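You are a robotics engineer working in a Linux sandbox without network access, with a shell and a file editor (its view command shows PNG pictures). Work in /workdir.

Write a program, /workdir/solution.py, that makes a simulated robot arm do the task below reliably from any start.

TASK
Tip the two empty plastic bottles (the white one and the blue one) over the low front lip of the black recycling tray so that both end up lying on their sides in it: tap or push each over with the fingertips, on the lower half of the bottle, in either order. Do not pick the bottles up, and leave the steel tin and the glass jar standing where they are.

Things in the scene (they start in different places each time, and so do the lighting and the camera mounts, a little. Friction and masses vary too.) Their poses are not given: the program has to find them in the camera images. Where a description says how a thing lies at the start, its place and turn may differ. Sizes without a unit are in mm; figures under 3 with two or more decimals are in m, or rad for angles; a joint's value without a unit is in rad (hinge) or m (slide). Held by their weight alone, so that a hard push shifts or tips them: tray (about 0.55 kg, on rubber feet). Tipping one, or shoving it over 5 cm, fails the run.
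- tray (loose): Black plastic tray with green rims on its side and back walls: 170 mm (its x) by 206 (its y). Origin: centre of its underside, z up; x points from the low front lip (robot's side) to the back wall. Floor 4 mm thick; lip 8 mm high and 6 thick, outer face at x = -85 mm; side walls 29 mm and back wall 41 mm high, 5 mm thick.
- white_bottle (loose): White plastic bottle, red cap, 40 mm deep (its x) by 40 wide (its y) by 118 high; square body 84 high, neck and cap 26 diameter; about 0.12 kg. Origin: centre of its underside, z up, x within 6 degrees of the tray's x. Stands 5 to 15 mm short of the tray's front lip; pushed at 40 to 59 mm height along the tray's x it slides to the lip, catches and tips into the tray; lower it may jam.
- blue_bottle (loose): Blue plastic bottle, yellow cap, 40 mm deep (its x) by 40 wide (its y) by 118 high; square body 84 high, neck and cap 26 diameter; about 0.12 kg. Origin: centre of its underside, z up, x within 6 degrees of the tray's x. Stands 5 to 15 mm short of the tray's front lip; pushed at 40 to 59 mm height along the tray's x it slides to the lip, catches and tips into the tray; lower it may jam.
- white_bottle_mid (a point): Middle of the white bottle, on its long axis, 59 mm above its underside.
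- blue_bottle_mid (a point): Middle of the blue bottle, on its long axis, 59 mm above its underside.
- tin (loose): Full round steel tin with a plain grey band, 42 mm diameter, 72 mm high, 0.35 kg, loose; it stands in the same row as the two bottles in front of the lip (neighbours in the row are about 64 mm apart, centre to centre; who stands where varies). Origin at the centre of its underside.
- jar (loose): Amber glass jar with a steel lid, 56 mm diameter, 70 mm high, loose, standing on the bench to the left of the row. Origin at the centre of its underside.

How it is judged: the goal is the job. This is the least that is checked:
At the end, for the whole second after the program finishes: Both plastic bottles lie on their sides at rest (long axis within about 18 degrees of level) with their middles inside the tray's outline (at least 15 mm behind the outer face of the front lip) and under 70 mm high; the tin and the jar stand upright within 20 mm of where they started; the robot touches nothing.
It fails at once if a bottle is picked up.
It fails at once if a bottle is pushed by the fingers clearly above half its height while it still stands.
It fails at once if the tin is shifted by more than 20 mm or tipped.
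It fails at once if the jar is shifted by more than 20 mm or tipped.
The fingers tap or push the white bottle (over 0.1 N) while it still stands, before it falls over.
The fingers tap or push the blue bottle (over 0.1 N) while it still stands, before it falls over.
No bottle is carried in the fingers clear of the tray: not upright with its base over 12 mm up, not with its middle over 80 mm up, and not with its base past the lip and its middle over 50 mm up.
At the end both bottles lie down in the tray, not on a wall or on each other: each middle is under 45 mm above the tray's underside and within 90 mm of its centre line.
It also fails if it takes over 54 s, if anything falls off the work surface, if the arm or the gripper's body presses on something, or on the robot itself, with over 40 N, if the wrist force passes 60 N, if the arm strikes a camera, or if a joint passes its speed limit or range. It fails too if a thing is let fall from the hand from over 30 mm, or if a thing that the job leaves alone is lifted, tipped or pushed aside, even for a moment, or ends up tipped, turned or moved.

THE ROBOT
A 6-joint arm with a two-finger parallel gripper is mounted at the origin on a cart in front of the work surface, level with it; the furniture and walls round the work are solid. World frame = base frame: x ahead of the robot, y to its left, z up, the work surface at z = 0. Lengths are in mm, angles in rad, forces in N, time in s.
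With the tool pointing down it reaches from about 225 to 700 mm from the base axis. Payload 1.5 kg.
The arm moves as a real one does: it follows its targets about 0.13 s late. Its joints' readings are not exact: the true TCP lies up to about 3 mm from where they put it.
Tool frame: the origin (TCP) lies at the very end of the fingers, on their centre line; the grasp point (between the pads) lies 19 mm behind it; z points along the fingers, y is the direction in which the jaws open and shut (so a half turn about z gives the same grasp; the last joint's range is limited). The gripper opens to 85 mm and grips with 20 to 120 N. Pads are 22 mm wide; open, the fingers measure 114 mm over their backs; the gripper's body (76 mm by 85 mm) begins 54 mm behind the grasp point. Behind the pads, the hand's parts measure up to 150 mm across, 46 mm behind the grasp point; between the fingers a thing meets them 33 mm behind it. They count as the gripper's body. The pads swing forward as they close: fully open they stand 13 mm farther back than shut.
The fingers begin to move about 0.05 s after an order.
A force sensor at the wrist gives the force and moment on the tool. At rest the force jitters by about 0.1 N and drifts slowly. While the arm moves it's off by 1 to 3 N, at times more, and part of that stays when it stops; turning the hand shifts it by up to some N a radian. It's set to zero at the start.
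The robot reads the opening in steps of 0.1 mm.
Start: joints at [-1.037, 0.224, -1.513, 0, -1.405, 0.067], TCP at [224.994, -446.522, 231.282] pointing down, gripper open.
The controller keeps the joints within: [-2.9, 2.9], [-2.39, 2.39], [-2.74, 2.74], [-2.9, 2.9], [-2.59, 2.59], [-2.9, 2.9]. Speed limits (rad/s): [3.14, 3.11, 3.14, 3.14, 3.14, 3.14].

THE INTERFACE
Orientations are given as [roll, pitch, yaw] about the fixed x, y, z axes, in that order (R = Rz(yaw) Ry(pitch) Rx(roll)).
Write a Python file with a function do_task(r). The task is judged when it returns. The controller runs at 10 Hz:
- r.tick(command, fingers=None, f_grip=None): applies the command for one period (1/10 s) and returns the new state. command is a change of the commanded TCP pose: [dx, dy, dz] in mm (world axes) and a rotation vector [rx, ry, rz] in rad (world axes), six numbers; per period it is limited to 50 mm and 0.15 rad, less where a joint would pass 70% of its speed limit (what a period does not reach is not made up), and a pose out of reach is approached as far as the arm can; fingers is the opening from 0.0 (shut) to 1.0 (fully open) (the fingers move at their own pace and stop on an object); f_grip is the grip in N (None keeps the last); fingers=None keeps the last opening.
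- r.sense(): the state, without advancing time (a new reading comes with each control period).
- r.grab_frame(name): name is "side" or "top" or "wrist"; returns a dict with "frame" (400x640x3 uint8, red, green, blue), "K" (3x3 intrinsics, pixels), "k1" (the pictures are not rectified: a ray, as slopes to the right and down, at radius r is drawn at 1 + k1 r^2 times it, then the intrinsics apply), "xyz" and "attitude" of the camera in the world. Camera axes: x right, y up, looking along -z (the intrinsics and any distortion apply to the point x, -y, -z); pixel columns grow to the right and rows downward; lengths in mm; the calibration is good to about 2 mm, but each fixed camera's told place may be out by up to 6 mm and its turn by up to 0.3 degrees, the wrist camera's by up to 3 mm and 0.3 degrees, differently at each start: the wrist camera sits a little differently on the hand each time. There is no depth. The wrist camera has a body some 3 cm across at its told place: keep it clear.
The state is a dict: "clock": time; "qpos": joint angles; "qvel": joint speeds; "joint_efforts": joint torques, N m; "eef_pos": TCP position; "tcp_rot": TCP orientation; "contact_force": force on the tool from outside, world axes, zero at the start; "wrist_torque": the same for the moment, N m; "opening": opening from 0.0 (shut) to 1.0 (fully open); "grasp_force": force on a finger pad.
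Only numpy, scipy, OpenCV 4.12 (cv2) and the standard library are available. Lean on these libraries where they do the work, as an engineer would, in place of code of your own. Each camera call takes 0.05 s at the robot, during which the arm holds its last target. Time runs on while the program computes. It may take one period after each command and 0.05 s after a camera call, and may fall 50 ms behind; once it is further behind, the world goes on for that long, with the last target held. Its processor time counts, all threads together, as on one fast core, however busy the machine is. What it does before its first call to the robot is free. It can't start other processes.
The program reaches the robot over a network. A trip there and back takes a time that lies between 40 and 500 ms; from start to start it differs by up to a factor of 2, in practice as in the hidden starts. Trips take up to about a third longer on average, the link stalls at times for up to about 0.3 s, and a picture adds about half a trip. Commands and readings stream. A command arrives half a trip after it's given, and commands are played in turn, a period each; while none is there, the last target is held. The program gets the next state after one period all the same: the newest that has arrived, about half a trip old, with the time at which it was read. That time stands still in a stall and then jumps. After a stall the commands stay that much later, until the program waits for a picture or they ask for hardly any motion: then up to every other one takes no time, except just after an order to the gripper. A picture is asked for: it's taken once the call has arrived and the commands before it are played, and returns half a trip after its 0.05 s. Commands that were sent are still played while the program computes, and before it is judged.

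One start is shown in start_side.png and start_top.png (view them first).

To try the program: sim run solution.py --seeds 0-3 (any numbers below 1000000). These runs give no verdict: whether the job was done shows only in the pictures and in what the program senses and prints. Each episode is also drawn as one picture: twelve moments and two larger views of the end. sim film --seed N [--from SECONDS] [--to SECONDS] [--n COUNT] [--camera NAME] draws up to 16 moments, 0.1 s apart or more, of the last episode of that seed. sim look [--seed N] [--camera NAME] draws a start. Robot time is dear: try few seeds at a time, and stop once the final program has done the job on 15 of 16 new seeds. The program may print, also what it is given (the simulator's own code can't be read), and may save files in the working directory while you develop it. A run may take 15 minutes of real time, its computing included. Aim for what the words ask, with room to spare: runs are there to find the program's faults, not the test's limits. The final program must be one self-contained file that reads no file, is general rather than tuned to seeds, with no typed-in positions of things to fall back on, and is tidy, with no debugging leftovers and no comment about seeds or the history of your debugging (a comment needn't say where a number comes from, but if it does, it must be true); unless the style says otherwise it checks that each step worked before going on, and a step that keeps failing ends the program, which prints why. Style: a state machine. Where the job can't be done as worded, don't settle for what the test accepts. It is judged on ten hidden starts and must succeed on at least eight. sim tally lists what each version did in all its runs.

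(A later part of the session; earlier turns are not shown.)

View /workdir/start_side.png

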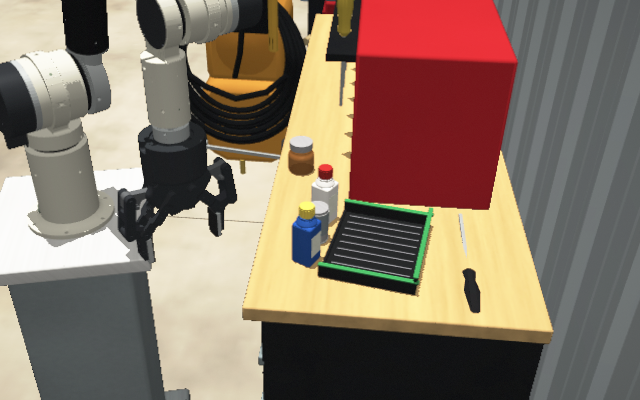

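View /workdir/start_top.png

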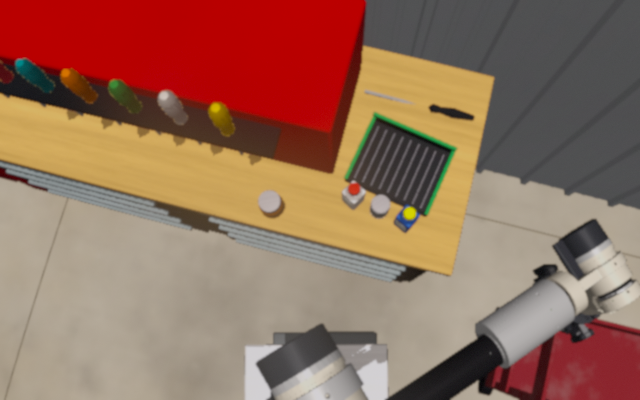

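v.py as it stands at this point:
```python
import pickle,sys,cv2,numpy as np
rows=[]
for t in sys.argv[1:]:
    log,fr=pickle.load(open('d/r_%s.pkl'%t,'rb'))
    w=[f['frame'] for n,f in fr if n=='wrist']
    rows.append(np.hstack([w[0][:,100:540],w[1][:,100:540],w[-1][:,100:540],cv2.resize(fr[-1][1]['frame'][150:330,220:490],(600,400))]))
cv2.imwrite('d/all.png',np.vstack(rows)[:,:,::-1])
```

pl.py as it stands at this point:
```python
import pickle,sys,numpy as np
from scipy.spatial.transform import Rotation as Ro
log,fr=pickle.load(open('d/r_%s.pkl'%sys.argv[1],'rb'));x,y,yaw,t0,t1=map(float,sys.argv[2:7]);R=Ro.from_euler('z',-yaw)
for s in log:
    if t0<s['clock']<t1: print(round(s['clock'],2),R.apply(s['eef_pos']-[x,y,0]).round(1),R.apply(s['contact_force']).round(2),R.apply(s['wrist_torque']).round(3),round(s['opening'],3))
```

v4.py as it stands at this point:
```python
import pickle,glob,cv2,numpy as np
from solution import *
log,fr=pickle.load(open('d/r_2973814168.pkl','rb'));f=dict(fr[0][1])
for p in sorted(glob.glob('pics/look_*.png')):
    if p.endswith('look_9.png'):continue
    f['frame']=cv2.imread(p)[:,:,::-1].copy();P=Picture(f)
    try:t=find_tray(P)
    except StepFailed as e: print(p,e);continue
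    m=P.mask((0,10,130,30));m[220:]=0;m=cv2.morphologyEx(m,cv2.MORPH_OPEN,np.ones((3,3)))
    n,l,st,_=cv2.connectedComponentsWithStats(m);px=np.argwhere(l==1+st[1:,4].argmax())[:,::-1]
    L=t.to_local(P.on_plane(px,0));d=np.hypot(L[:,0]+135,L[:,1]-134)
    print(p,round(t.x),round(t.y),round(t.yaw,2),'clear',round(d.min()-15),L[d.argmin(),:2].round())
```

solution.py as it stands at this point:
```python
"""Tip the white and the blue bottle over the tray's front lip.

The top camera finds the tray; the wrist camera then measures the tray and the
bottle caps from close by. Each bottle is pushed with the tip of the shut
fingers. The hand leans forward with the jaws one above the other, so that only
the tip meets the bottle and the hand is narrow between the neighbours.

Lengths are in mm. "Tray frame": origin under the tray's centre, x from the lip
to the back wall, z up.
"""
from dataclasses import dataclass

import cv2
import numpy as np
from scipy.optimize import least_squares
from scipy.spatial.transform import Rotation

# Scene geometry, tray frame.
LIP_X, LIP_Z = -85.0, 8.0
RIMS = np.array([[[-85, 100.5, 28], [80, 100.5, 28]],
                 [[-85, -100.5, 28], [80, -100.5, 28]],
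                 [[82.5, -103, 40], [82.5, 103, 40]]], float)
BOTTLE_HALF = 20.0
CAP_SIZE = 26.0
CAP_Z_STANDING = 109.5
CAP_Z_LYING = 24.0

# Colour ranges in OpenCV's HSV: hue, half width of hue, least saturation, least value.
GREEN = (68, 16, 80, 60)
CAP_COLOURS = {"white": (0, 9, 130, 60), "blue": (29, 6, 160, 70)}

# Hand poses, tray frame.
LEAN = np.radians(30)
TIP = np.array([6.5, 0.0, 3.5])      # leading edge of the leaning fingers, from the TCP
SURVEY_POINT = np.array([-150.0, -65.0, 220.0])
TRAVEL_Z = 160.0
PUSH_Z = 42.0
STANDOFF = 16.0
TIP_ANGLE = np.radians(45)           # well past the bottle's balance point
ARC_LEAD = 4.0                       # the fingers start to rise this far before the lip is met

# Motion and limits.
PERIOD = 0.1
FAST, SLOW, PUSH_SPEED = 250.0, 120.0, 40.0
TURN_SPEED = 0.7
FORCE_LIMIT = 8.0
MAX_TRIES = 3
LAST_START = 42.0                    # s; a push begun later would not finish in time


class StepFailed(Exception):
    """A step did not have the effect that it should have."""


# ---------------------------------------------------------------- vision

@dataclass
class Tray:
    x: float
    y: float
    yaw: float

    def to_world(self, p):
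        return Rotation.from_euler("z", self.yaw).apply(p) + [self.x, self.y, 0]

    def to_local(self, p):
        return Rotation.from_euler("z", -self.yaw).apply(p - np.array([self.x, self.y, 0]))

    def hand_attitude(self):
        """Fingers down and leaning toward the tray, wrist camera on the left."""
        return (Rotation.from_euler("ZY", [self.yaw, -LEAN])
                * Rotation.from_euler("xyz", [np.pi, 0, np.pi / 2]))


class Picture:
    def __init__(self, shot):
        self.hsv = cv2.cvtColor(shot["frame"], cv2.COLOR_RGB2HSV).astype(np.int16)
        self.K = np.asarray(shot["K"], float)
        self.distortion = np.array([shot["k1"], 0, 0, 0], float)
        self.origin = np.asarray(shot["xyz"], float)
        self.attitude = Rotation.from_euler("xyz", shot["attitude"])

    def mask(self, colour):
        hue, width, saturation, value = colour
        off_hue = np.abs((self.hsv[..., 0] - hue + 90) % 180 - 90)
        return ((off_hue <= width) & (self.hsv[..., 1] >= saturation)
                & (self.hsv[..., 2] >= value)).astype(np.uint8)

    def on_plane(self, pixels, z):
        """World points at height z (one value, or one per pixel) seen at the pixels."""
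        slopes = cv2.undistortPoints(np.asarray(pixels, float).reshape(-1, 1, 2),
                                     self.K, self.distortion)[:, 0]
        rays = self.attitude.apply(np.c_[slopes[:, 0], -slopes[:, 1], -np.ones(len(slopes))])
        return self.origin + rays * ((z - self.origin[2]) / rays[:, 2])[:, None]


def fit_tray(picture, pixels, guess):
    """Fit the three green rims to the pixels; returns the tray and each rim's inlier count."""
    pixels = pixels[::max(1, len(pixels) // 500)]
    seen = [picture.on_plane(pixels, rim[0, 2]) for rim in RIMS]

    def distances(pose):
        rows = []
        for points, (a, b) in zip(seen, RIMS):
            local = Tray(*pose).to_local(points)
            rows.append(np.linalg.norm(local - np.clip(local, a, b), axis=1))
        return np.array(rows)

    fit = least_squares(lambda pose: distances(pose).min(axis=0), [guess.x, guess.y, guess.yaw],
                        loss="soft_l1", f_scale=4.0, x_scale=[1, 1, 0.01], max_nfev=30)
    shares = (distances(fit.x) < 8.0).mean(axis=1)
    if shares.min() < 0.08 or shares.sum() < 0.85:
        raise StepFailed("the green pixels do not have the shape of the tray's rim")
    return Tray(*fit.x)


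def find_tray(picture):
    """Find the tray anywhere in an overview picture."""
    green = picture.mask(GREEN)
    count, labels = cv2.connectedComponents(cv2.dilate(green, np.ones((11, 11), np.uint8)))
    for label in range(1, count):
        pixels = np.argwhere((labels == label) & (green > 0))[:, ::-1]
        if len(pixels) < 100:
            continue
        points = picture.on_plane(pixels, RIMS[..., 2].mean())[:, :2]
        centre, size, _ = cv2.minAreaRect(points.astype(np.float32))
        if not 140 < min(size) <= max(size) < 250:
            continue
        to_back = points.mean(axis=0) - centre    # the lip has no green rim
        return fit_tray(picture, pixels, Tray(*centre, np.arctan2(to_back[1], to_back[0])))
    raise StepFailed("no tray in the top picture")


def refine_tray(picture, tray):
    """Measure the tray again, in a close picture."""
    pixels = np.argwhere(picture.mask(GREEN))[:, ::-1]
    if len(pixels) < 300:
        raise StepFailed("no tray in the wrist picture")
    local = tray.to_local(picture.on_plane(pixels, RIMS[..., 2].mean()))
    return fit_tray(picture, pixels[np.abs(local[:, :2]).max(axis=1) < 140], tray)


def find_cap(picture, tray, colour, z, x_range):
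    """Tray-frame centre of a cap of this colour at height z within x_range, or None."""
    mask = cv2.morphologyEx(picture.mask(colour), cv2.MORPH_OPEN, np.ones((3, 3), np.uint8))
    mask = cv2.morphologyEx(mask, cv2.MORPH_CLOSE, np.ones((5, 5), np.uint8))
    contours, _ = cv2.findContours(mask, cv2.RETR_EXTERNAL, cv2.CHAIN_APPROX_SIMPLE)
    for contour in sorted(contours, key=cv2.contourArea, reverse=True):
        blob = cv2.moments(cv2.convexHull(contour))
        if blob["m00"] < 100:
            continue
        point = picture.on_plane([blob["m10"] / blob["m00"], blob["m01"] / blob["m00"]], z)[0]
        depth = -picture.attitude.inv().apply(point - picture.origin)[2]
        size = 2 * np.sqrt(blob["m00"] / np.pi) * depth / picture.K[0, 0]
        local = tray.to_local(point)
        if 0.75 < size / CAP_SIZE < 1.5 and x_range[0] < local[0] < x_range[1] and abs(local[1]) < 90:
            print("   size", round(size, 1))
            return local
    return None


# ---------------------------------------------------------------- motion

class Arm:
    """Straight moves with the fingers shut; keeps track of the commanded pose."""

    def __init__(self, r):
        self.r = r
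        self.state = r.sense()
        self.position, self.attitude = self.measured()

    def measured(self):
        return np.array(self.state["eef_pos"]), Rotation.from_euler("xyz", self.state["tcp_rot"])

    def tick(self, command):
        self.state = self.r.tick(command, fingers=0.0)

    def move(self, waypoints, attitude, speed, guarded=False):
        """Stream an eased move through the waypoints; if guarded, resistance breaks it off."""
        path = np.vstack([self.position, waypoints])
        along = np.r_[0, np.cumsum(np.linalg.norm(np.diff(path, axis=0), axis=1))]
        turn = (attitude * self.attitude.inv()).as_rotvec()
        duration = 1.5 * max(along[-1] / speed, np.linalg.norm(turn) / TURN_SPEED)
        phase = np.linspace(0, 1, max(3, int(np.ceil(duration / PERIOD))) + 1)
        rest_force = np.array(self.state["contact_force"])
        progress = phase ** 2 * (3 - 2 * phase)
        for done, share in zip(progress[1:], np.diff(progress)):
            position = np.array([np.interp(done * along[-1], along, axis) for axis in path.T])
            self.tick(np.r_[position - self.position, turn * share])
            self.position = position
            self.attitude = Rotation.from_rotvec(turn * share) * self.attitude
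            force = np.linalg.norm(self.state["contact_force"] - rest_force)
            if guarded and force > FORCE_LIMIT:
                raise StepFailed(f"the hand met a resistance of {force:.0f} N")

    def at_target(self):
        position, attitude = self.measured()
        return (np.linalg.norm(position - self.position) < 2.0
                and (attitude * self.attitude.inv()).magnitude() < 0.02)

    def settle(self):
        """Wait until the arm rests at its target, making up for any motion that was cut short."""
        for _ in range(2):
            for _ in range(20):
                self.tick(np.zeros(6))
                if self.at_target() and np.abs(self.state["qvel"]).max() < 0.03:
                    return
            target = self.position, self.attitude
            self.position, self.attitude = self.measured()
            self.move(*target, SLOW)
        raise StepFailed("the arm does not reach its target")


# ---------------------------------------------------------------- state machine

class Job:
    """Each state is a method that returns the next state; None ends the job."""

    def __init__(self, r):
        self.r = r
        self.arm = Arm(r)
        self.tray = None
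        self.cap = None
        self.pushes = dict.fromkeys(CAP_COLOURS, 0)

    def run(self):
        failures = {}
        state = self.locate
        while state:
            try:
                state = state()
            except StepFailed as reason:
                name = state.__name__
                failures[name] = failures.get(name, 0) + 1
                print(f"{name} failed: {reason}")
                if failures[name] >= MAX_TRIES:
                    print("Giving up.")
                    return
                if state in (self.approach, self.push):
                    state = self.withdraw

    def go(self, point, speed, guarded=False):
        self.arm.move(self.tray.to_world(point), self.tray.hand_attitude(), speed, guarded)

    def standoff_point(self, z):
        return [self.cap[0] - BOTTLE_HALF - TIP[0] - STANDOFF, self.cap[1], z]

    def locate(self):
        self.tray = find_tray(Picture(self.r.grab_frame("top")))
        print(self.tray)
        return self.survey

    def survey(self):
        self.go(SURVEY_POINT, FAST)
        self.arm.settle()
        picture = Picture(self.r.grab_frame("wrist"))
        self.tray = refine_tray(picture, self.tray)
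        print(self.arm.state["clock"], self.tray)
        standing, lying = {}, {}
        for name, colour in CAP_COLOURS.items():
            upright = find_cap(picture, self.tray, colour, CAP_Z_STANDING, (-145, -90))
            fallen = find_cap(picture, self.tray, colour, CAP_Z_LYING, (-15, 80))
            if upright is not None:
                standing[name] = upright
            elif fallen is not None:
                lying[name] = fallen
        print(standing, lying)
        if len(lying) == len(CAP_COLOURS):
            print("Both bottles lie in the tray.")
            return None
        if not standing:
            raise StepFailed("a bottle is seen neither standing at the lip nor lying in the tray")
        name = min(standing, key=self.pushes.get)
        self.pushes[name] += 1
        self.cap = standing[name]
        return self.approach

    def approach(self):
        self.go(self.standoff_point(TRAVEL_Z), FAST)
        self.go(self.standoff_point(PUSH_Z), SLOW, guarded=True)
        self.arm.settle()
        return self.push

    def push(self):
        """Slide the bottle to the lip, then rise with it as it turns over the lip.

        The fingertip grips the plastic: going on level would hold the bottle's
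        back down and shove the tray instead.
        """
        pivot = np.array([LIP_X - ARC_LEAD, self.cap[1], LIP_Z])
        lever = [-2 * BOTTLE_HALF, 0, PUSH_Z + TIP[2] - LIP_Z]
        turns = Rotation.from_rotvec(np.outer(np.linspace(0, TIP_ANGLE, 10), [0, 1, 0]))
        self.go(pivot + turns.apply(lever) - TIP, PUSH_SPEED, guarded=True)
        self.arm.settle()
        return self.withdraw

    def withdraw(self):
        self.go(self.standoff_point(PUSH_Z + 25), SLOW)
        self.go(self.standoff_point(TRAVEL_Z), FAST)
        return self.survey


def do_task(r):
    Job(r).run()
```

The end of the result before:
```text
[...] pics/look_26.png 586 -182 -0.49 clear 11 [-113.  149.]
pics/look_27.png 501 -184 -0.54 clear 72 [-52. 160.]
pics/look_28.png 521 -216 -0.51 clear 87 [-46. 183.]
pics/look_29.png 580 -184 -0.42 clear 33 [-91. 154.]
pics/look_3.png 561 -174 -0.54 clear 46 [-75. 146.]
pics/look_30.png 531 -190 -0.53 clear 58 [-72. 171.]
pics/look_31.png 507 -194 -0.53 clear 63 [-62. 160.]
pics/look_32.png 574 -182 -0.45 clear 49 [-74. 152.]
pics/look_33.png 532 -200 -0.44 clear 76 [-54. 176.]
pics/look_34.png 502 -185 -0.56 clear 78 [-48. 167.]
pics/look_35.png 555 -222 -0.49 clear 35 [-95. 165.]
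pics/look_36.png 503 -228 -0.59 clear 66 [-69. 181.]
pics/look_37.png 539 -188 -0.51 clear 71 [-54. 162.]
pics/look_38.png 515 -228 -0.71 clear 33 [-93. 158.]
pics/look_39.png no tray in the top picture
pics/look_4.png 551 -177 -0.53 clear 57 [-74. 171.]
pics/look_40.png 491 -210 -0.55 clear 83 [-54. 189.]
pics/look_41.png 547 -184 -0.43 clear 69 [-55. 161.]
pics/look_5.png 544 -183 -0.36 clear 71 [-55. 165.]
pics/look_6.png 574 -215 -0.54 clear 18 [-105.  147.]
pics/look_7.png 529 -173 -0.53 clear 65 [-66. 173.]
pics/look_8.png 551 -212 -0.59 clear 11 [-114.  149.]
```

```bash
cd /workdir; cat > v5.py <<'E'
import pickle,glob,cv2,numpy as np
from solution import *
log,fr=pickle.load(open('d/r_2973814168.pkl','rb'));f=dict(fr[0][1])
im=cv2.imread('pics/look_39.png');f['frame']=im[:,:,::-1].copy();P=Picture(f)
cv2.imwrite('d/all.png',cv2.resize(np.hstack([im,cv2.cvtColor(P.mask(GREEN)*255,8)]),None,fx=1.5,fy=1.5))
E
python3 v5.py
```

View /workdir/d/all.png

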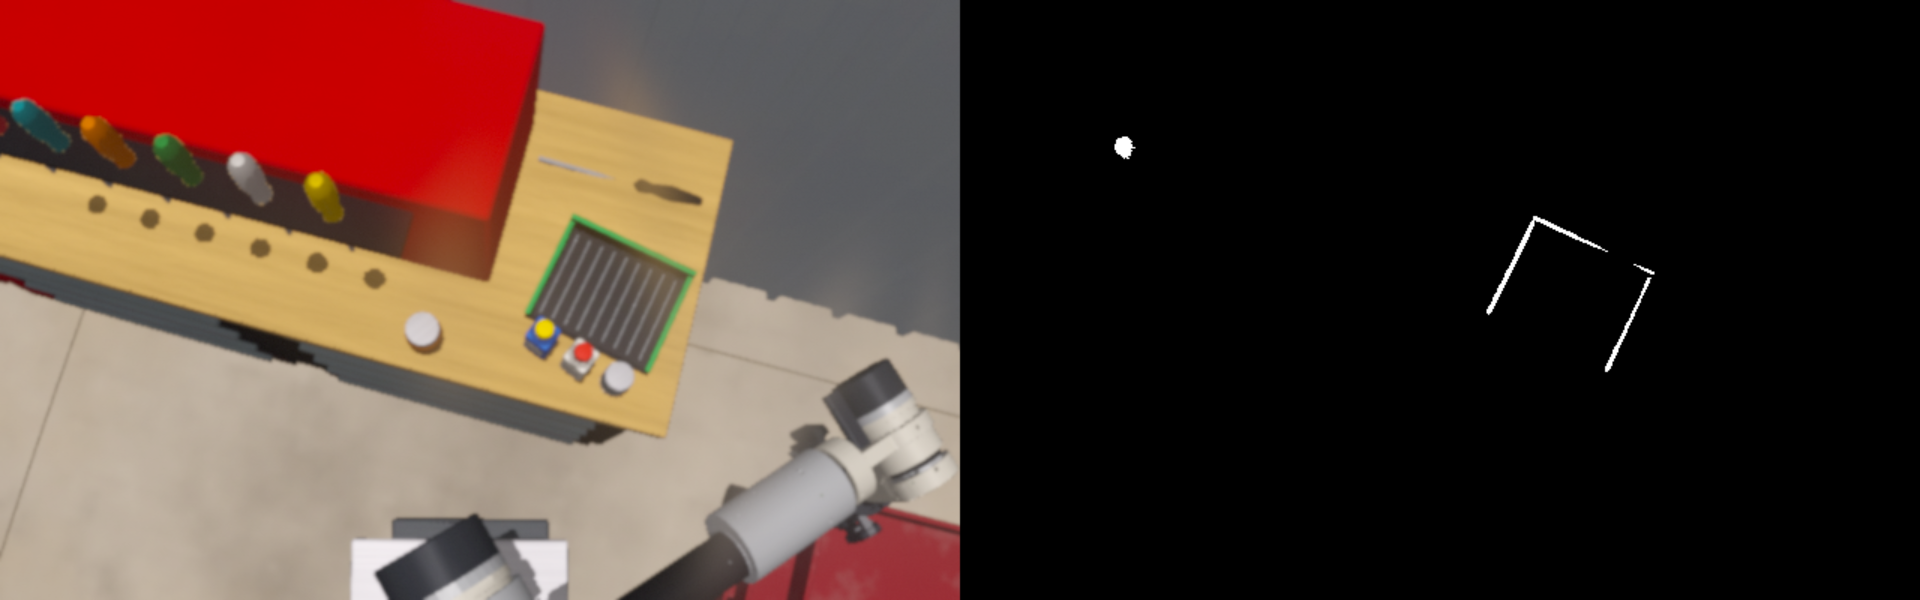

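```bash
cd /workdir; cat > solution.py <<'E'
"""Tip the white and the blue bottle over the tray's front lip.

The top camera finds the tray; the wrist camera then measures the tray and the
bottle caps from close by, before and after every push. Each bottle is tipped
with the tip of the shut fingers, and once both are down, a bottle whose base
still rests on the lip is slid on into the tray. The hand leans forward with
the jaws one above the other, so that only its tip meets the bottle and it is
narrow between the neighbours.

Lengths are in mm. Tray frame: origin under the tray's centre, x from the lip
to the back wall, z up.
"""
from collections import Counter, namedtuple
from dataclasses import dataclass

import cv2
import numpy as np
from scipy.optimize import least_squares
from scipy.spatial.transform import Rotation

# Shapes, in the tray frame.
LIP_OUTER_X, LIP_INNER_X, LIP_Z = -85.0, -79.0, 8.0
RIMS = np.array([[[-85, 100.5, 28], [80, 100.5, 28]],
                 [[-85, -100.5, 28], [80, -100.5, 28]],
                 [[82.5, -103, 40], [82.5, 103, 40]]], float)
BOTTLE_DEPTH = 40.0
BASE_TO_CAP = 109.5                  # from a bottle's underside to the centre of its cap

# How a cap shows: the height of its centre, its apparent diameter, where it can be.
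CapView = namedtuple("CapView", "z size x_min x_max y_max")
STANDING = CapView(z=BASE_TO_CAP, size=29.5, x_min=-145, x_max=-90, y_max=85)
LYING = CapView(z=24.0, size=25.0, x_min=-10, x_max=80, y_max=85)

# Colours in OpenCV's HSV. Hues are (centre, half width); glare lowers the saturation.
RIM_HUE, RIM_SATURATION = (63, 21), 60
CAP_HUES = {"white": (0, 10), "blue": (30, 5)}
CAP_SATURATIONS = (160, 130, 100, 70)
MIN_VALUE = 60


def hand_attitude(lean, roll):
    """Fingers leaning toward the tray, wrist camera on the left; angles in degrees."""
    return Rotation.from_euler("XYZX", [roll, -lean, 90, 180][:3], degrees=True)


# Hand poses, in the tray frame.
FINGERS_DOWN = Rotation.from_euler("xz", [180, 90], degrees=True)       # wrist camera on the left
TIPPING_HAND = Rotation.from_euler("y", -30, degrees=True) * FINGERS_DOWN
# Sliding reaches further in, so the hand also rolls its camera away from the tool chest.
SLIDING_HAND = Rotation.from_euler("yx", [-26, 12], degrees=True) * FINGERS_DOWN
FINGERTIP = np.array([6.5, 0.0, 3.5])    # leading edge of the leaning fingers, from the TCP
VIEWPOINTS = np.array([[-150, -40, 235], [-185, -55, 250], [-150, -35, 275]], float)
TRAVEL_Z = 160.0
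STANDOFF = 16.0
TIP_Z = 43.0                         # the fingertip meets the standing bottle at this height
TIP_ANGLE = np.radians(38)           # well past the bottle's balance point
ARC_LEAD = 4.0                       # the fingertip starts to rise this far before the lip is met
ARC_RELIEF = 5.0                     # the arc widens by this much, so as not to pinch the bottle
SLIDE_Z = 32.0
SLIDE_END_X = LIP_INNER_X + 10.0

# Motion and limits.
PERIOD = 0.1
FAST, SLOW, PUSH_SPEED = 300.0, 160.0, 40.0
TURN_SPEED = 0.8
FORCE_LIMIT = 7.0
MAX_TRIES = 3
LAST_START = 43.0                    # s; a push begun later might not finish in time


class StepFailed(Exception):
    """A step did not work; it may be tried again."""


class GiveUp(Exception):
    """The job cannot be finished."""


# ---------------------------------------------------------------- vision

@dataclass
class Tray:
    x: float
    y: float
    yaw: float

    @property
    def attitude(self):
        return Rotation.from_euler("z", self.yaw)

    def to_world(self, points):
        return self.attitude.apply(points) + [self.x, self.y, 0]

    def to_local(self, points):
        return self.attitude.apply(points - [self.x, self.y, 0], inverse=True)


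class Picture:
    def __init__(self, shot):
        self.hsv = cv2.cvtColor(shot["frame"], cv2.COLOR_RGB2HSV).astype(np.int16)
        self.K = np.asarray(shot["K"], float)
        self.distortion = np.array([shot["k1"], 0, 0, 0], float)
        self.origin = np.asarray(shot["xyz"], float)
        self.attitude = Rotation.from_euler("xyz", shot["attitude"])

    def mask(self, hue, saturation):
        off_hue = np.abs((self.hsv[..., 0] - hue[0] + 90) % 180 - 90)
        return ((off_hue <= hue[1]) & (self.hsv[..., 1] >= saturation)
                & (self.hsv[..., 2] >= MIN_VALUE)).astype(np.uint8)

    def on_plane(self, pixels, z):
        """The world points at height z that are seen at the pixels."""
        slopes = cv2.undistortPoints(np.asarray(pixels, float).reshape(-1, 1, 2),
                                     self.K, self.distortion)[:, 0]
        rays = self.attitude.apply(np.c_[slopes[:, 0], -slopes[:, 1], -np.ones(len(slopes))])
        return self.origin + rays * ((z - self.origin[2]) / rays[:, 2])[:, None]

    def mm_per_pixel(self, point):
        return -self.attitude.apply(point - self.origin, inverse=True)[2] / self.K[0, 0]


def fit_tray(picture, pixels, guess):
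    """Fit the three green rims to the pixels."""
    if len(pixels) < 100:
        raise StepFailed("the tray's rim is not in the picture")
    pixels = pixels[::max(1, len(pixels) // 500)]
    seen = [picture.on_plane(pixels, rim[0, 2]) for rim in RIMS]

    def distances(pose):
        local = [Tray(*pose).to_local(points) for points in seen]
        return np.array([np.linalg.norm(points - np.clip(points, *rim), axis=1)
                         for points, rim in zip(local, RIMS)])

    fit = least_squares(lambda pose: distances(pose).min(axis=0), [guess.x, guess.y, guess.yaw],
                        loss="soft_l1", f_scale=4.0, x_scale=[1, 1, 0.01], max_nfev=30)
    shares = (distances(fit.x) < 8.0).mean(axis=1)
    if shares.min() < 0.08 or shares.sum() < 0.85:
        raise StepFailed("the green pixels do not have the shape of the tray's rim")
    return Tray(*fit.x)


def find_tray(picture):
    """Find the tray anywhere in an overview picture."""
    green = picture.mask(RIM_HUE, RIM_SATURATION)
    count, labels = cv2.connectedComponents(cv2.dilate(green, np.ones((45, 45), np.uint8)))
    for label in range(1, count):
        pixels = np.argwhere((labels == label) & (green > 0))[:, ::-1]
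        points = picture.on_plane(pixels, RIMS[..., 2].mean())[:, :2]
        centre, size, _ = cv2.minAreaRect(points.astype(np.float32))
        if 130 < min(size) and max(size) < 260:
            to_back = points.mean(axis=0) - centre      # the lip has no green rim
            return fit_tray(picture, pixels, Tray(*centre, np.arctan2(to_back[1], to_back[0])))
    raise StepFailed("no tray in the top picture")


def refine_tray(picture, tray):
    """Measure the tray again, in a close picture."""
    pixels = np.argwhere(picture.mask(RIM_HUE, RIM_SATURATION))[:, ::-1]
    if len(pixels):
        local = tray.to_local(picture.on_plane(pixels, RIMS[..., 2].mean()))
        pixels = pixels[np.abs(local[:, :2]).max(axis=1) < 140]
    return fit_tray(picture, pixels, tray)


def colour_blobs(picture, hue):
    """(centre, diameter) in pixels of the patches of this hue, at each saturation level."""
    blobs = []
    for saturation in CAP_SATURATIONS:
        mask = picture.mask(hue, saturation)
        mask = cv2.morphologyEx(mask, cv2.MORPH_OPEN, np.ones((3, 3), np.uint8))
        mask = cv2.morphologyEx(mask, cv2.MORPH_CLOSE, np.ones((5, 5), np.uint8))
        for contour in cv2.findContours(mask, cv2.RETR_EXTERNAL, cv2.CHAIN_APPROX_SIMPLE)[0]:
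            hull = cv2.moments(cv2.convexHull(contour))
            area = hull["m00"]
            if area > 100 and cv2.contourArea(contour) > 0.7 * area:
                blobs.append(((hull["m10"] / area, hull["m01"] / area), 2 * np.sqrt(area / np.pi)))
    return blobs


def find_cap(picture, tray, blobs, view):
    """Tray-frame centre of the most saturated blob that fits this view of a cap, or None."""
    for pixel, diameter in blobs:
        point = picture.on_plane(pixel, view.z)[0]
        cap = tray.to_local(point)
        size = diameter * picture.mm_per_pixel(point)
        if (abs(size / view.size - 1) < 0.2 and view.x_min < cap[0] < view.x_max
                and abs(cap[1]) < view.y_max):
            return cap
    return None


# ---------------------------------------------------------------- motion

class Arm:
    """Moves the hand with the fingers shut, and keeps track of the commanded pose."""

    def __init__(self, r):
        self.r = r
        self.state = r.sense()
        self.position, self.attitude = self.measured()

    def measured(self):
        return np.array(self.state["eef_pos"]), Rotation.from_euler("xyz", self.state["tcp_rot"])

    def tick(self, command):
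        self.state = self.r.tick(command, fingers=0.0)

    def move(self, waypoints, attitude, speed, guarded=False):
        """Stream an eased move through the waypoints; if guarded, resistance breaks it off."""
        path = np.vstack([self.position, waypoints])
        along = np.r_[0, np.cumsum(np.linalg.norm(np.diff(path, axis=0), axis=1))]
        turn = (attitude * self.attitude.inv()).as_rotvec()
        duration = 1.5 * max(along[-1] / speed, np.linalg.norm(turn) / TURN_SPEED)
        phase = np.linspace(0, 1, max(3, int(np.ceil(duration / PERIOD))) + 1)
        progress = phase ** 2 * (3 - 2 * phase)
        rest_force = np.array(self.state["contact_force"])
        for done, share in zip(progress[1:], np.diff(progress)):
            position = np.array([np.interp(done * along[-1], along, axis) for axis in path.T])
            self.tick(np.r_[position - self.position, turn * share])
            self.position = position
            self.attitude = Rotation.from_rotvec(turn * share) * self.attitude
            force = np.linalg.norm(self.state["contact_force"] - rest_force)
            if guarded and force > FORCE_LIMIT:
                raise StepFailed(f"the hand met a resistance of {force:.0f} N")

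    def at_target(self):
        position, attitude = self.measured()
        return (np.linalg.norm(position - self.position) < 2.5
                and (attitude * self.attitude.inv()).magnitude() < 0.02
                and np.abs(self.state["qvel"]).max() < 0.03
                and self.state["opening"] < 0.05)

    def wait_for_target(self):
        for _ in range(18):
            self.tick(np.zeros(6))
            if self.at_target():
                return True
        return False

    def settle(self):
        """Wait until the arm rests at its target, making up once for motion that was cut short."""
        if self.wait_for_target():
            return
        target = self.position, self.attitude
        self.position, self.attitude = self.measured()
        self.move(*target, SLOW, guarded=True)
        if not self.wait_for_target():
            raise StepFailed("the arm does not reach its target")


# A push: the hand's attitude and the fingertip's path in the tray frame, from the standoff on.
Stroke = namedtuple("Stroke", "hand path")


def tipping_stroke(cap):
    """Slide a standing bottle to the lip, then rise with its back as it turns over the lip.

    The fingertip grips the plastic: going on level, it would hold the bottle's
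    back down and shove the tray instead.
    """
    start = [cap[0] - BOTTLE_DEPTH / 2 - STANDOFF, cap[1], TIP_Z]
    pivot = np.array([LIP_OUTER_X - ARC_LEAD, cap[1], LIP_Z])
    share = np.linspace(0, 1, 10)
    levers = [-BOTTLE_DEPTH, 0, TIP_Z - LIP_Z] + np.outer(share, [0, 0, ARC_RELIEF])
    arc = pivot + Rotation.from_rotvec(np.outer(share, [0, TIP_ANGLE, 0])).apply(levers)
    return Stroke(TIPPING_HAND, np.vstack([start, arc]))


def sliding_stroke(base_x, base_y):
    """Push a lying bottle's base off the lip, onto the tray's floor."""
    return Stroke(SLIDING_HAND, np.array([[base_x - STANDOFF, base_y, SLIDE_Z],
                                          [SLIDE_END_X, base_y, SLIDE_Z]]))


# ---------------------------------------------------------------- state machine

class Job:
    """locate -> survey -> plan -> approach -> push -> withdraw -> survey -> ...

    Each state is a method that returns the next state; None ends the job.
    """

    def __init__(self, r):
        self.r = r
        self.arm = Arm(r)
        self.tray = None
        self.standing, self.lying = {}, {}      # bottle name -> cap centre
        self.base_y = {}                        # bottle name -> where it went over the lip
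        self.stroke = None
        self.attempts = Counter()
        self.failures = Counter()

    def run(self):
        state = self.locate
        while state:
            try:
                state = state()
            except StepFailed as reason:
                state = self.recover(state, reason)

    def recover(self, state, reason):
        name = state.__name__
        print(f"{name} failed: {reason}")
        self.failures[name] += 1
        in_front_of_bottle = state in (self.approach, self.push)
        if self.failures[name] >= MAX_TRIES:
            if in_front_of_bottle:
                self.withdraw()
            raise GiveUp(f"{name} keeps failing")
        return self.withdraw if in_front_of_bottle else state

    def go(self, points, hand, speed, guarded=False):
        self.arm.move(self.tray.to_world(points), self.tray.attitude * hand, speed, guarded)

    def above_start(self):
        return np.r_[(self.stroke.path[0] - FINGERTIP)[:2], TRAVEL_Z]

    def locate(self):
        self.tray = find_tray(Picture(self.r.grab_frame("top")))
        return self.survey

    def survey(self):
        """Measure the tray and the caps; after a failure, from another viewpoint."""
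        self.go(VIEWPOINTS[self.failures["survey"]], TIPPING_HAND, FAST)
        self.arm.settle()
        picture = Picture(self.r.grab_frame("wrist"))
        self.tray = refine_tray(picture, self.tray)
        self.standing, self.lying = {}, {}
        for name, hue in CAP_HUES.items():
            blobs = colour_blobs(picture, hue)
            if (cap := find_cap(picture, self.tray, blobs, LYING)) is not None:
                self.lying[name] = cap
            elif (cap := find_cap(picture, self.tray, blobs, STANDING)) is not None:
                self.standing[name] = cap
            else:
                raise StepFailed(f"the {name} bottle is seen neither at the lip nor in the tray")
        self.failures["survey"] = 0
        return self.plan

    def plan(self):
        """Tip what still stands; then slide in what still rests on the lip."""
        on_lip = [name for name, cap in self.lying.items() if cap[0] - BASE_TO_CAP < LIP_INNER_X]
        if self.standing:
            action = "tip"
            name = min(self.standing, key=lambda bottle: self.attempts[action, bottle])
            self.base_y[name] = self.standing[name][1]
            self.stroke = tipping_stroke(self.standing[name])
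        elif on_lip:
            action = "slide in"
            name = min(on_lip, key=lambda bottle: self.attempts[action, bottle])
            cap = self.lying[name]
            self.stroke = sliding_stroke(cap[0] - BASE_TO_CAP, self.base_y.get(name, cap[1]))
        else:
            print("Both bottles lie in the tray.")
            return None
        if self.attempts[action, name] >= MAX_TRIES:
            raise GiveUp(f"the {name} bottle will not {action}")
        if self.arm.state["clock"] > LAST_START:
            raise GiveUp(f"no time is left to {action} the {name} bottle")
        self.attempts[action, name] += 1
        return self.approach

    def approach(self):
        self.go(self.above_start(), self.stroke.hand, FAST)
        self.go(self.stroke.path[0] - FINGERTIP, self.stroke.hand, SLOW, guarded=True)
        self.arm.settle()
        return self.push

    def push(self):
        self.go(self.stroke.path[1:] - FINGERTIP, self.stroke.hand, PUSH_SPEED, guarded=True)
        return self.withdraw

    def withdraw(self):
        """Back off the bottle, then rise clear of the row."""
        above = self.above_start()
        height = self.tray.to_local(self.arm.position)[2]
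        self.go([[above[0], above[1], height + 8], above], self.stroke.hand, FAST)
        return self.survey


def do_task(r):
    try:
        Job(r).run()
    except GiveUp as reason:
        print(f"Giving up: {reason}.")
E
python3 - <<'E'
import re
s=open('/workdir/solution.py').read()
s=re.sub(r'\n\ndef hand_attitude.*?\n\n\n',r'\n',s,flags=re.S,count=1)
open('/workdir/solution.py','w').write(s)
E
sed -n 28,50p solution.py
cat >> tail.py <<'E'
_plan=Job.plan
def plan(s):
    f=lambda d:{k:v[:2].round(1).tolist() for k,v in d.items()}
    print(round(s.arm.state['clock'],1),'tray %.1f %.1f %.3f'%(s.tray.x,s.tray.y,s.tray.yaw),'S',f(s.standing),'L',f(s.lying))
    return _plan(s)
Job.plan=plan
E
sed -i 's/P.mask((0,10,130,30))/P.mask((0,10),130)/' v4.py; python3 v4.py | awk '{print $2,$3,$4}' | paste - - - - ; cat solution.py tail.py > dev.py; sim run dev.py --seeds 0-2
```

```text

# How a cap shows: the height of its centre, its apparent diameter, where it can be.
CapView = namedtuple("CapView", "z size x_min x_max y_max")
STANDING = CapView(z=BASE_TO_CAP, size=29.5, x_min=-145, x_max=-90, y_max=85)
LYING = CapView(z=24.0, size=25.0, x_min=-10, x_max=80, y_max=85)

# Colours in OpenCV's HSV. Hues are (centre, half width); glare lowers the saturation.
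RIM_HUE, RIM_SATURATION = (63, 21), 60
CAP_HUES = {"white": (0, 10), "blue": (30, 5)}
CAP_SATURATIONS = (160, 130, 100, 70)
MIN_VALUE = 60

# Hand poses, in the tray frame.
FINGERS_DOWN = Rotation.from_euler("xz", [180, 90], degrees=True)       # wrist camera on the left
TIPPING_HAND = Rotation.from_euler("y", -30, degrees=True) * FINGERS_DOWN
# Sliding reaches further in, so the hand also rolls its camera away from the tool chest.
SLIDING_HAND = Rotation.from_euler("yx", [-26, 12], degrees=True) * FINGERS_DOWN
FINGERTIP = np.array([6.5, 0.0, 3.5])    # leading edge of the leaning fingers, from the TCP
VIEWPOINTS = np.array([[-150, -40, 235], [-185, -55, 250], [-150, -35, 275]], float)
TRAVEL_Z = 160.0
STANDOFF = 16.0
TIP_Z = 43.0                         # the fingertip meets the standing bottle at this height
TIP_ANGLE = np.radians(38)           # well past the bottle's balance point
527 -200 -0.54	512 -189 -0.58	592 -199 -0.52	562 -197 -0.45
510 -198 -0.63	523 -185 -0.52	542 -184 -0.51	525 -206 -0.63
527 -190 -0.55	539 -199 -0.48	528 -199 -0.59	523 -186 -0.52
537 -215 -0.49	537 -155 -0.59	562 -199 -0.5	519 -214 -0.54
544 -167 -0.47	531 -181 -0.55	586 -182 -0.49	502 -184 -0.54
522 -216 -0.51	580 -184 -0.42	561 -175 -0.54	532 -190 -0.53
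507 -194 -0.53	574 -182 -0.45	531 -200 -0.44	502 -185 -0.57
555 -222 -0.49	503 -228 -0.59	539 -188 -0.51	515 -228 -0.71
505 -208 -0.46	551 -178 -0.53	491 -210 -0.54	548 -185 -0.43
544 -183 -0.36	574 -215 -0.54	529 -173 -0.53	551 -212 -0.59
seed 0: ran (31.03 s)
  peaks (forces smoothed over 0.04 s; joint_speed as a share of its limit): {'wrist_N': 1.98, 'joint_speed': 0.44}
  printed:
    4.4 tray 543.5 -217.2 -0.574 S {'white': [-114.7, -61.8], 'blue': [-111.7, 67.3]} L {}
    10.7 tray 543.8 -217.4 -0.574 S {'blue': [-112.0, 67.3]} L {'white': [16.3, -62.6]}
    17.4 tray 542.5 -216.6 -0.576 S {} L {'white': [17.9, -62.6], 'blue': [18.6, 40.4]}
    23.0 tray 543.4 -217.2 -0.575 S {} L {'white': [45.1, -61.4], 'blue': [17.8, 40.5]}
    29.2 tray 544.1 -217.6 -0.571 S {} L {'white': [44.4, -61.8], 'blue': [43.3, 36.5]}
    Both bottles lie in the tray.
    tag 3233635140 q3min -2.52 q6 -1.88 0.07 q5max -0.22
seed 1: ran (30.45 s)
  peaks (forces smoothed over 0.04 s; joint_speed as a share of its limit): {'wrist_N': 1.96, 'joint_speed': 0.35}
  printed:
    4.6 tray 541.2 -203.0 -0.442 S {'white': [-116.4, 63.4], 'blue': [-112.9, 0.2]} L {}
    11.3 tray 543.7 -204.0 -0.425 S {'blue': [-115.7, 2.0]} L {'white': [15.6, 59.9]}
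    17.4 tray 543.2 -203.9 -0.429 S {} L {'white': [15.9, 60.4], 'blue': [16.6, 0.0]}
    23.3 tray 540.9 -202.7 -0.433 S {} L {'white': [46.6, 63.2], 'blue': [18.4, 0.2]}
    28.8 tray 542.5 -203.6 -0.438 S {} L {'white': [43.8, 63.5], 'blue': [42.6, 2.8]}
    Both bottles lie in the tray.
    tag 3232084167 q3min -2.51 q6 -1.91 0.07 q5max -0.21
seed 2: ran (30.02 s)
  peaks (forces smoothed over 0.04 s; joint_speed as a share of its limit): {'wrist_N': 2.72, 'joint_speed': 0.46}
  printed:
    4.4 tray 501.9 -224.1 -0.570 S {'white': [-118.8, -63.9], 'blue': [-117.2, 0.2]} L {}
    10.8 tray 502.4 -224.3 -0.568 S {'blue': [-117.7, 0.4]} L {'white': [15.1, -67.1]}
    17.1 tray 501.4 -223.8 -0.572 S {} L {'white': [16.8, -66.9], 'blue': [16.6, -2.0]}
    22.7 tray 502.6 -224.4 -0.565 S {} L {'white': [46.0, -67.5], 'blue': [15.1, -1.9]}
    28.4 tray 500.6 -223.3 -0.570 S {} L {'white': [48.2, -67.7], 'blue': [50.0, -0.6]}
    Both bottles lie in the tray.
    tag 3231496853 q3min -2.61 q6 -2.06 0.07 q5max -0.22
seed 0 drawn, picture: /workdir/pics/film_12_0.png
seed 1 drawn, picture: /workdir/pics/film_12_1.png
seed 2 drawn, picture: /workdir/pics/film_12_2.png
3 run
```

```bash
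cd /workdir; python3 v.py 3233635140 3232084167 3231496853; sim film --seed 0 --from 13.6 --to 15.4 --n 16 --camera wrist; python3 pl.py 3233635140 543.8 -217.4 -0.574 13 16
```

View /workdir/d/all.png

View /workdir/pics/part_3_0.png

```text
picture: /workdir/pics/part_3_0.png
13.07 [-154.8   68.3   40.3] [ 0.1  -1.07 -0.24] [-0.043  0.336 -0.011] -0.0
13.18 [-154.4   68.    40.4] [-0.12 -1.2  -0.06] [-0.021  0.328 -0.01 ] -0.0
13.28 [-154.2   67.7   40.4] [-0.17 -1.29 -0.43] [-0.057  0.338 -0.02 ] -0.0
13.38 [-154.1   67.5   40.4] [-0.16 -1.26 -0.26] [-0.036  0.349 -0.011] -0.0
13.47 [-154.    67.2   40.4] [-0.45 -1.35  0.04] [-0.056  0.348 -0.006] -0.0
13.57 [-154.    66.5   39.4] [-0.21 -1.3  -0.36] [-0.038  0.338 -0.015] -0.0
13.68 [-154.2   65.3   38. ] [-0.06 -1.13 -0.07] [-0.051  0.33  -0.012] -0.0
13.78 [-152.5   65.1   37.8] [-0.29 -1.52 -0.03] [-0.046  0.328 -0.013] -0.0
13.88 [-148.7   66.2   39.1] [-0.67 -1.23 -0.19] [-0.019  0.355 -0.001] -0.0
13.97 [-145.5   66.6   39.6] [-0.92 -1.56  0.71] [-0.053  0.369  0.003] -0.0
14.07 [-142.3   66.8   39.7] [-0.34 -0.93  0.19] [-0.019  0.362 -0.008] -0.0
14.18 [-139.    66.7   39.8] [-1.23 -1.39  0.12] [-0.084  0.444 -0.045] -0.0
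14.28 [-135.8   66.8   40.4] [-1.15 -2.04 -0.12] [-0.122  0.477 -0.068] -0.0
14.38 [-133.    68.    42.5] [-1.34 -2.32  0.68] [-0.165  0.506 -0.102] -0.0
14.47 [-130.5   68.3   44.7] [-1.51 -1.91  0.53] [-0.181  0.485 -0.075] -0.0
14.57 [-127.8   67.8   47.1] [-0.83 -1.91 -0.06] [-0.106  0.428 -0.05 ] -0.0
14.68 [-124.6   67.7   49.8] [-0.23 -1.09 -0.47] [-0.061  0.35  -0.017] -0.0
14.78 [-121.4   67.6   52.6] [-0.03 -1.25  0.26] [-0.041  0.351 -0.01 ] -0.0
14.88 [-118.    67.6   55.5] [ 0.05 -1.65 -0.71] [-0.048  0.333 -0.017] -0.0
14.97 [-114.6   67.8   58.3] [-0.54 -1.13 -0.12] [-0.037  0.335 -0.011] -0.0
15.07 [-111.7   67.7   59.6] [-0.47 -1.26  0.12] [-0.048  0.32  -0.019] -0.0
15.18 [-109.4   67.4   59.9] [-0.44 -1.25 -0.12] [-0.036  0.35  -0.016] -0.0
15.28 [-107.2   67.2   60.2] [-0.13 -1.28 -0.34] [-0.035  0.373 -0.016] -0.0
15.38 [-105.3   67.2   60.6] [ 0.12 -1.42 -0.22] [-0.049  0.359 -0.013] -0.0
15.47 [-103.7   67.2   60.9] [-0.2  -1.39 -0.36] [-0.047  0.344 -0.017] -0.0
15.57 [-102.7   67.1   61.1] [-0.07 -1.6  -0.18] [-0.033  0.337 -0.011] -0.0
15.68 [-102.5   67.    61.1] [ 0.2  -1.21 -0.47] [-0.049  0.335 -0.025] -0.0
15.78 [-104.7   66.4   61.7] [ 1.46 -0.69 -0.23] [-0.032  0.232 -0.02 ] -0.0
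15.88 [-119.1   65.7   62.7] [ 0.96 -1.05 -0.87] [-0.043  0.313 -0.013] -0.0
15.97 [-138.5   65.    67. ] [-1.08 -0.68 -1.74] [-0.052  0.418  0.01 ] -0.0
```

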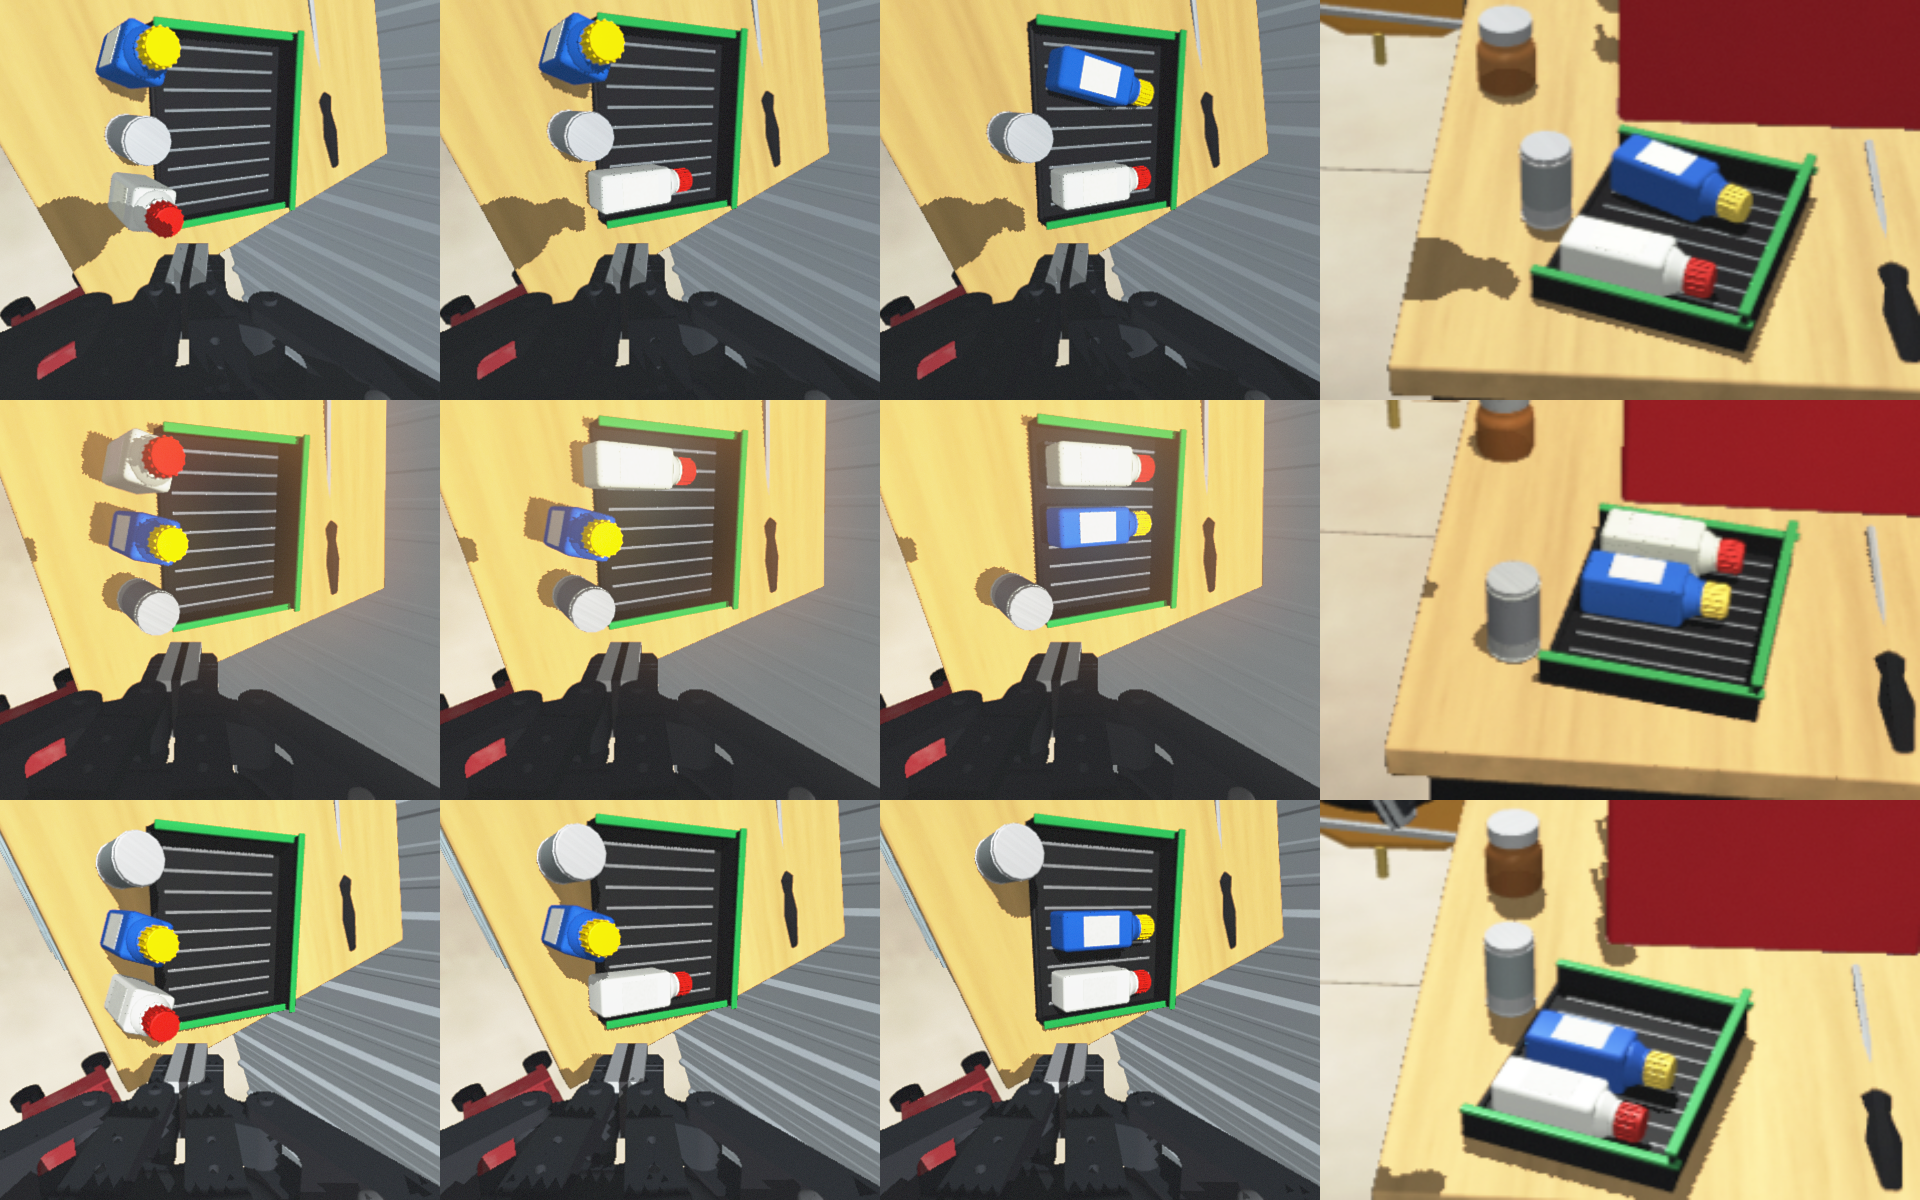

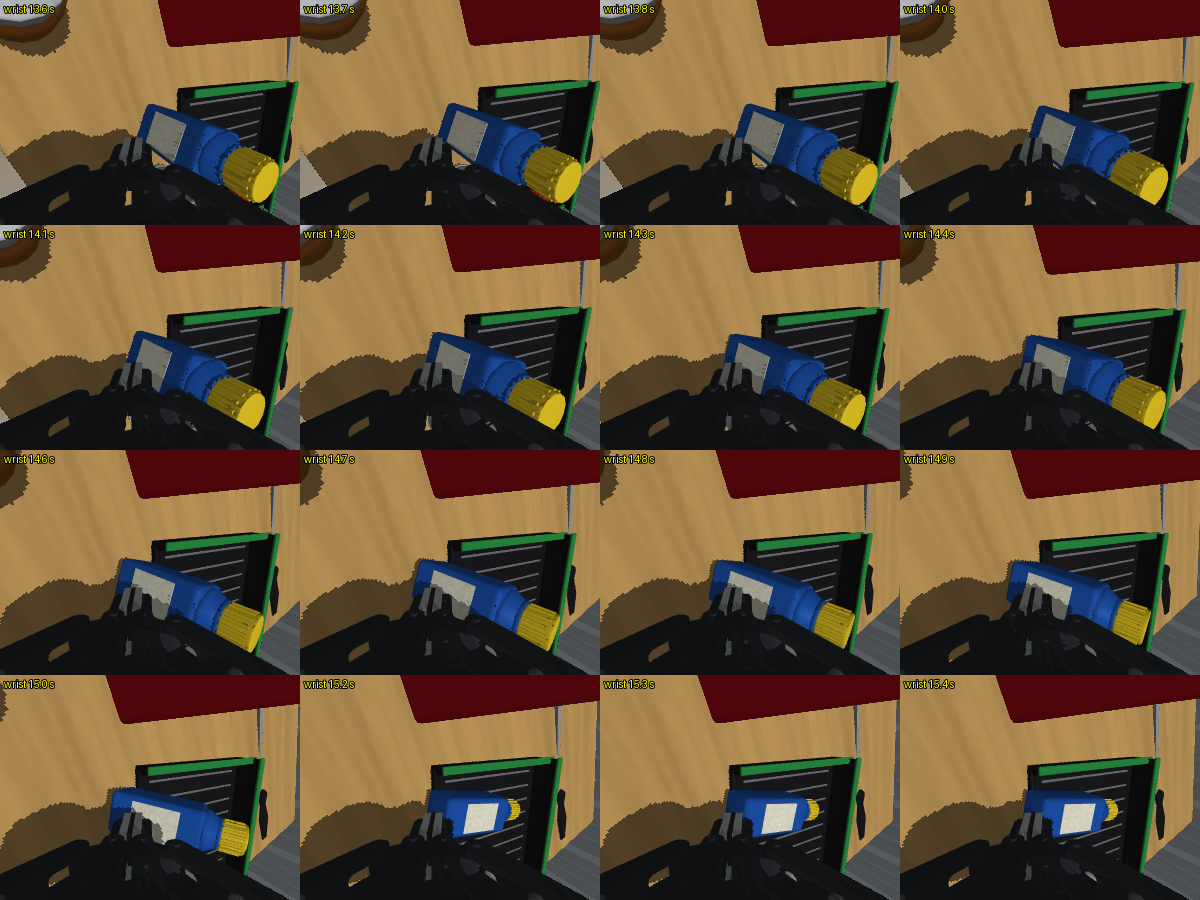

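```bash
cd /workdir; sed -i 's/^ARC_LEAD = 4.0/ARC_LEAD = 0.0/' solution.py; cat solution.py tail.py > dev.py; sim run dev.py --seeds 0,3,4,5 | grep -v drawn
```

```text
seed 0: ran (31.33 s)
  peaks (forces smoothed over 0.04 s; joint_speed as a share of its limit): {'wrist_N': 3.16, 'joint_speed': 0.45}
  printed:
    4.4 tray 543.5 -217.2 -0.574 S {'white': [-114.7, -61.8], 'blue': [-111.7, 67.3]} L {}
    10.8 tray 543.2 -217.1 -0.584 S {'blue': [-112.0, 66.2]} L {'white': [16.2, -61.6]}
    17.6 tray 544.7 -217.9 -0.574 S {} L {'white': [13.9, -61.9], 'blue': [18.2, 48.3]}
    23.3 tray 544.1 -217.5 -0.570 S {} L {'white': [46.7, -60.0], 'blue': [19.0, 48.4]}
    29.5 tray 543.2 -217.1 -0.581 S {} L {'white': [48.7, -59.3], 'blue': [46.1, 49.9]}
    Both bottles lie in the tray.
    tag 3297722544 q3min -2.52 q6 -1.88 0.07 q5max -0.22
seed 3: ran (29.57 s)
  peaks (forces smoothed over 0.04 s; joint_speed as a share of its limit): {'wrist_N': 2.3, 'joint_speed': 0.45}
  printed:
    4.5 tray 532.8 -209.2 -0.482 S {'white': [-117.4, 1.7], 'blue': [-114.7, -67.0]} L {}
    10.8 tray 531.8 -208.7 -0.494 S {'blue': [-112.9, -67.8]} L {'white': [18.1, 0.0]}
    17.0 tray 532.5 -209.0 -0.492 S {} L {'white': [17.4, -0.1], 'blue': [19.4, -70.8]}
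    22.5 tray 531.7 -208.6 -0.497 S {} L {'white': [47.1, 0.3], 'blue': [19.9, -69.8]}
    28.0 tray 530.9 -208.1 -0.488 S {} L {'white': [48.6, -0.4], 'blue': [47.3, -68.8]}
    Both bottles lie in the tray.
    tag 3297448431 q3min -2.54 q6 -2.12 0.07 q5max -0.21
seed 4: ran (31.03 s)
  peaks (forces smoothed over 0.04 s; joint_speed as a share of its limit): {'wrist_N': 1.74, 'joint_speed': 0.33}
  printed:
    4.7 tray 532.2 -224.3 -0.561 S {'white': [-113.4, 64.2], 'blue': [-114.0, 2.4]} L {}
    11.5 tray 531.8 -224.1 -0.560 S {'blue': [-113.8, 2.4]} L {'white': [21.1, 64.0]}
    18.0 tray 531.5 -223.9 -0.564 S {} L {'white': [21.3, 64.3], 'blue': [20.0, 1.5]}
    23.8 tray 530.8 -223.4 -0.568 S {} L {'white': [46.4, 60.0], 'blue': [20.5, 1.5]}
    29.3 tray 532.6 -224.6 -0.565 S {} L {'white': [44.0, 60.1], 'blue': [43.7, 2.0]}
    Both bottles lie in the tray.
    tag 3298428268 q3min -2.51 q6 -1.61 0.07 q5max -0.24
seed 5: ran (31.02 s)
  peaks (forces smoothed over 0.04 s; joint_speed as a share of its limit): {'wrist_N': 1.85, 'joint_speed': 0.45}
  printed:
    4.4 tray 519.1 -206.2 -0.534 S {'white': [-120.7, -60.7], 'blue': [-119.3, 64.6]} L {}
    11.0 tray 519.3 -206.3 -0.534 S {'blue': [-119.8, 64.4]} L {'white': [18.7, -62.3]}
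    18.0 tray 516.9 -204.8 -0.534 S {} L {'white': [21.4, -62.3], 'blue': [21.7, 63.9]}
    23.4 tray 518.5 -205.9 -0.541 S {} L {'white': [46.3, -62.4], 'blue': [19.4, 64.4]}
    29.3 tray 519.8 -206.7 -0.543 S {} L {'white': [44.6, -62.2], 'blue': [46.0, 61.4]}
    Both bottles lie in the tray.
    tag 3300507683 q3min -2.6 q6 -2.02 0.07 q5max -0.21
4 run
```

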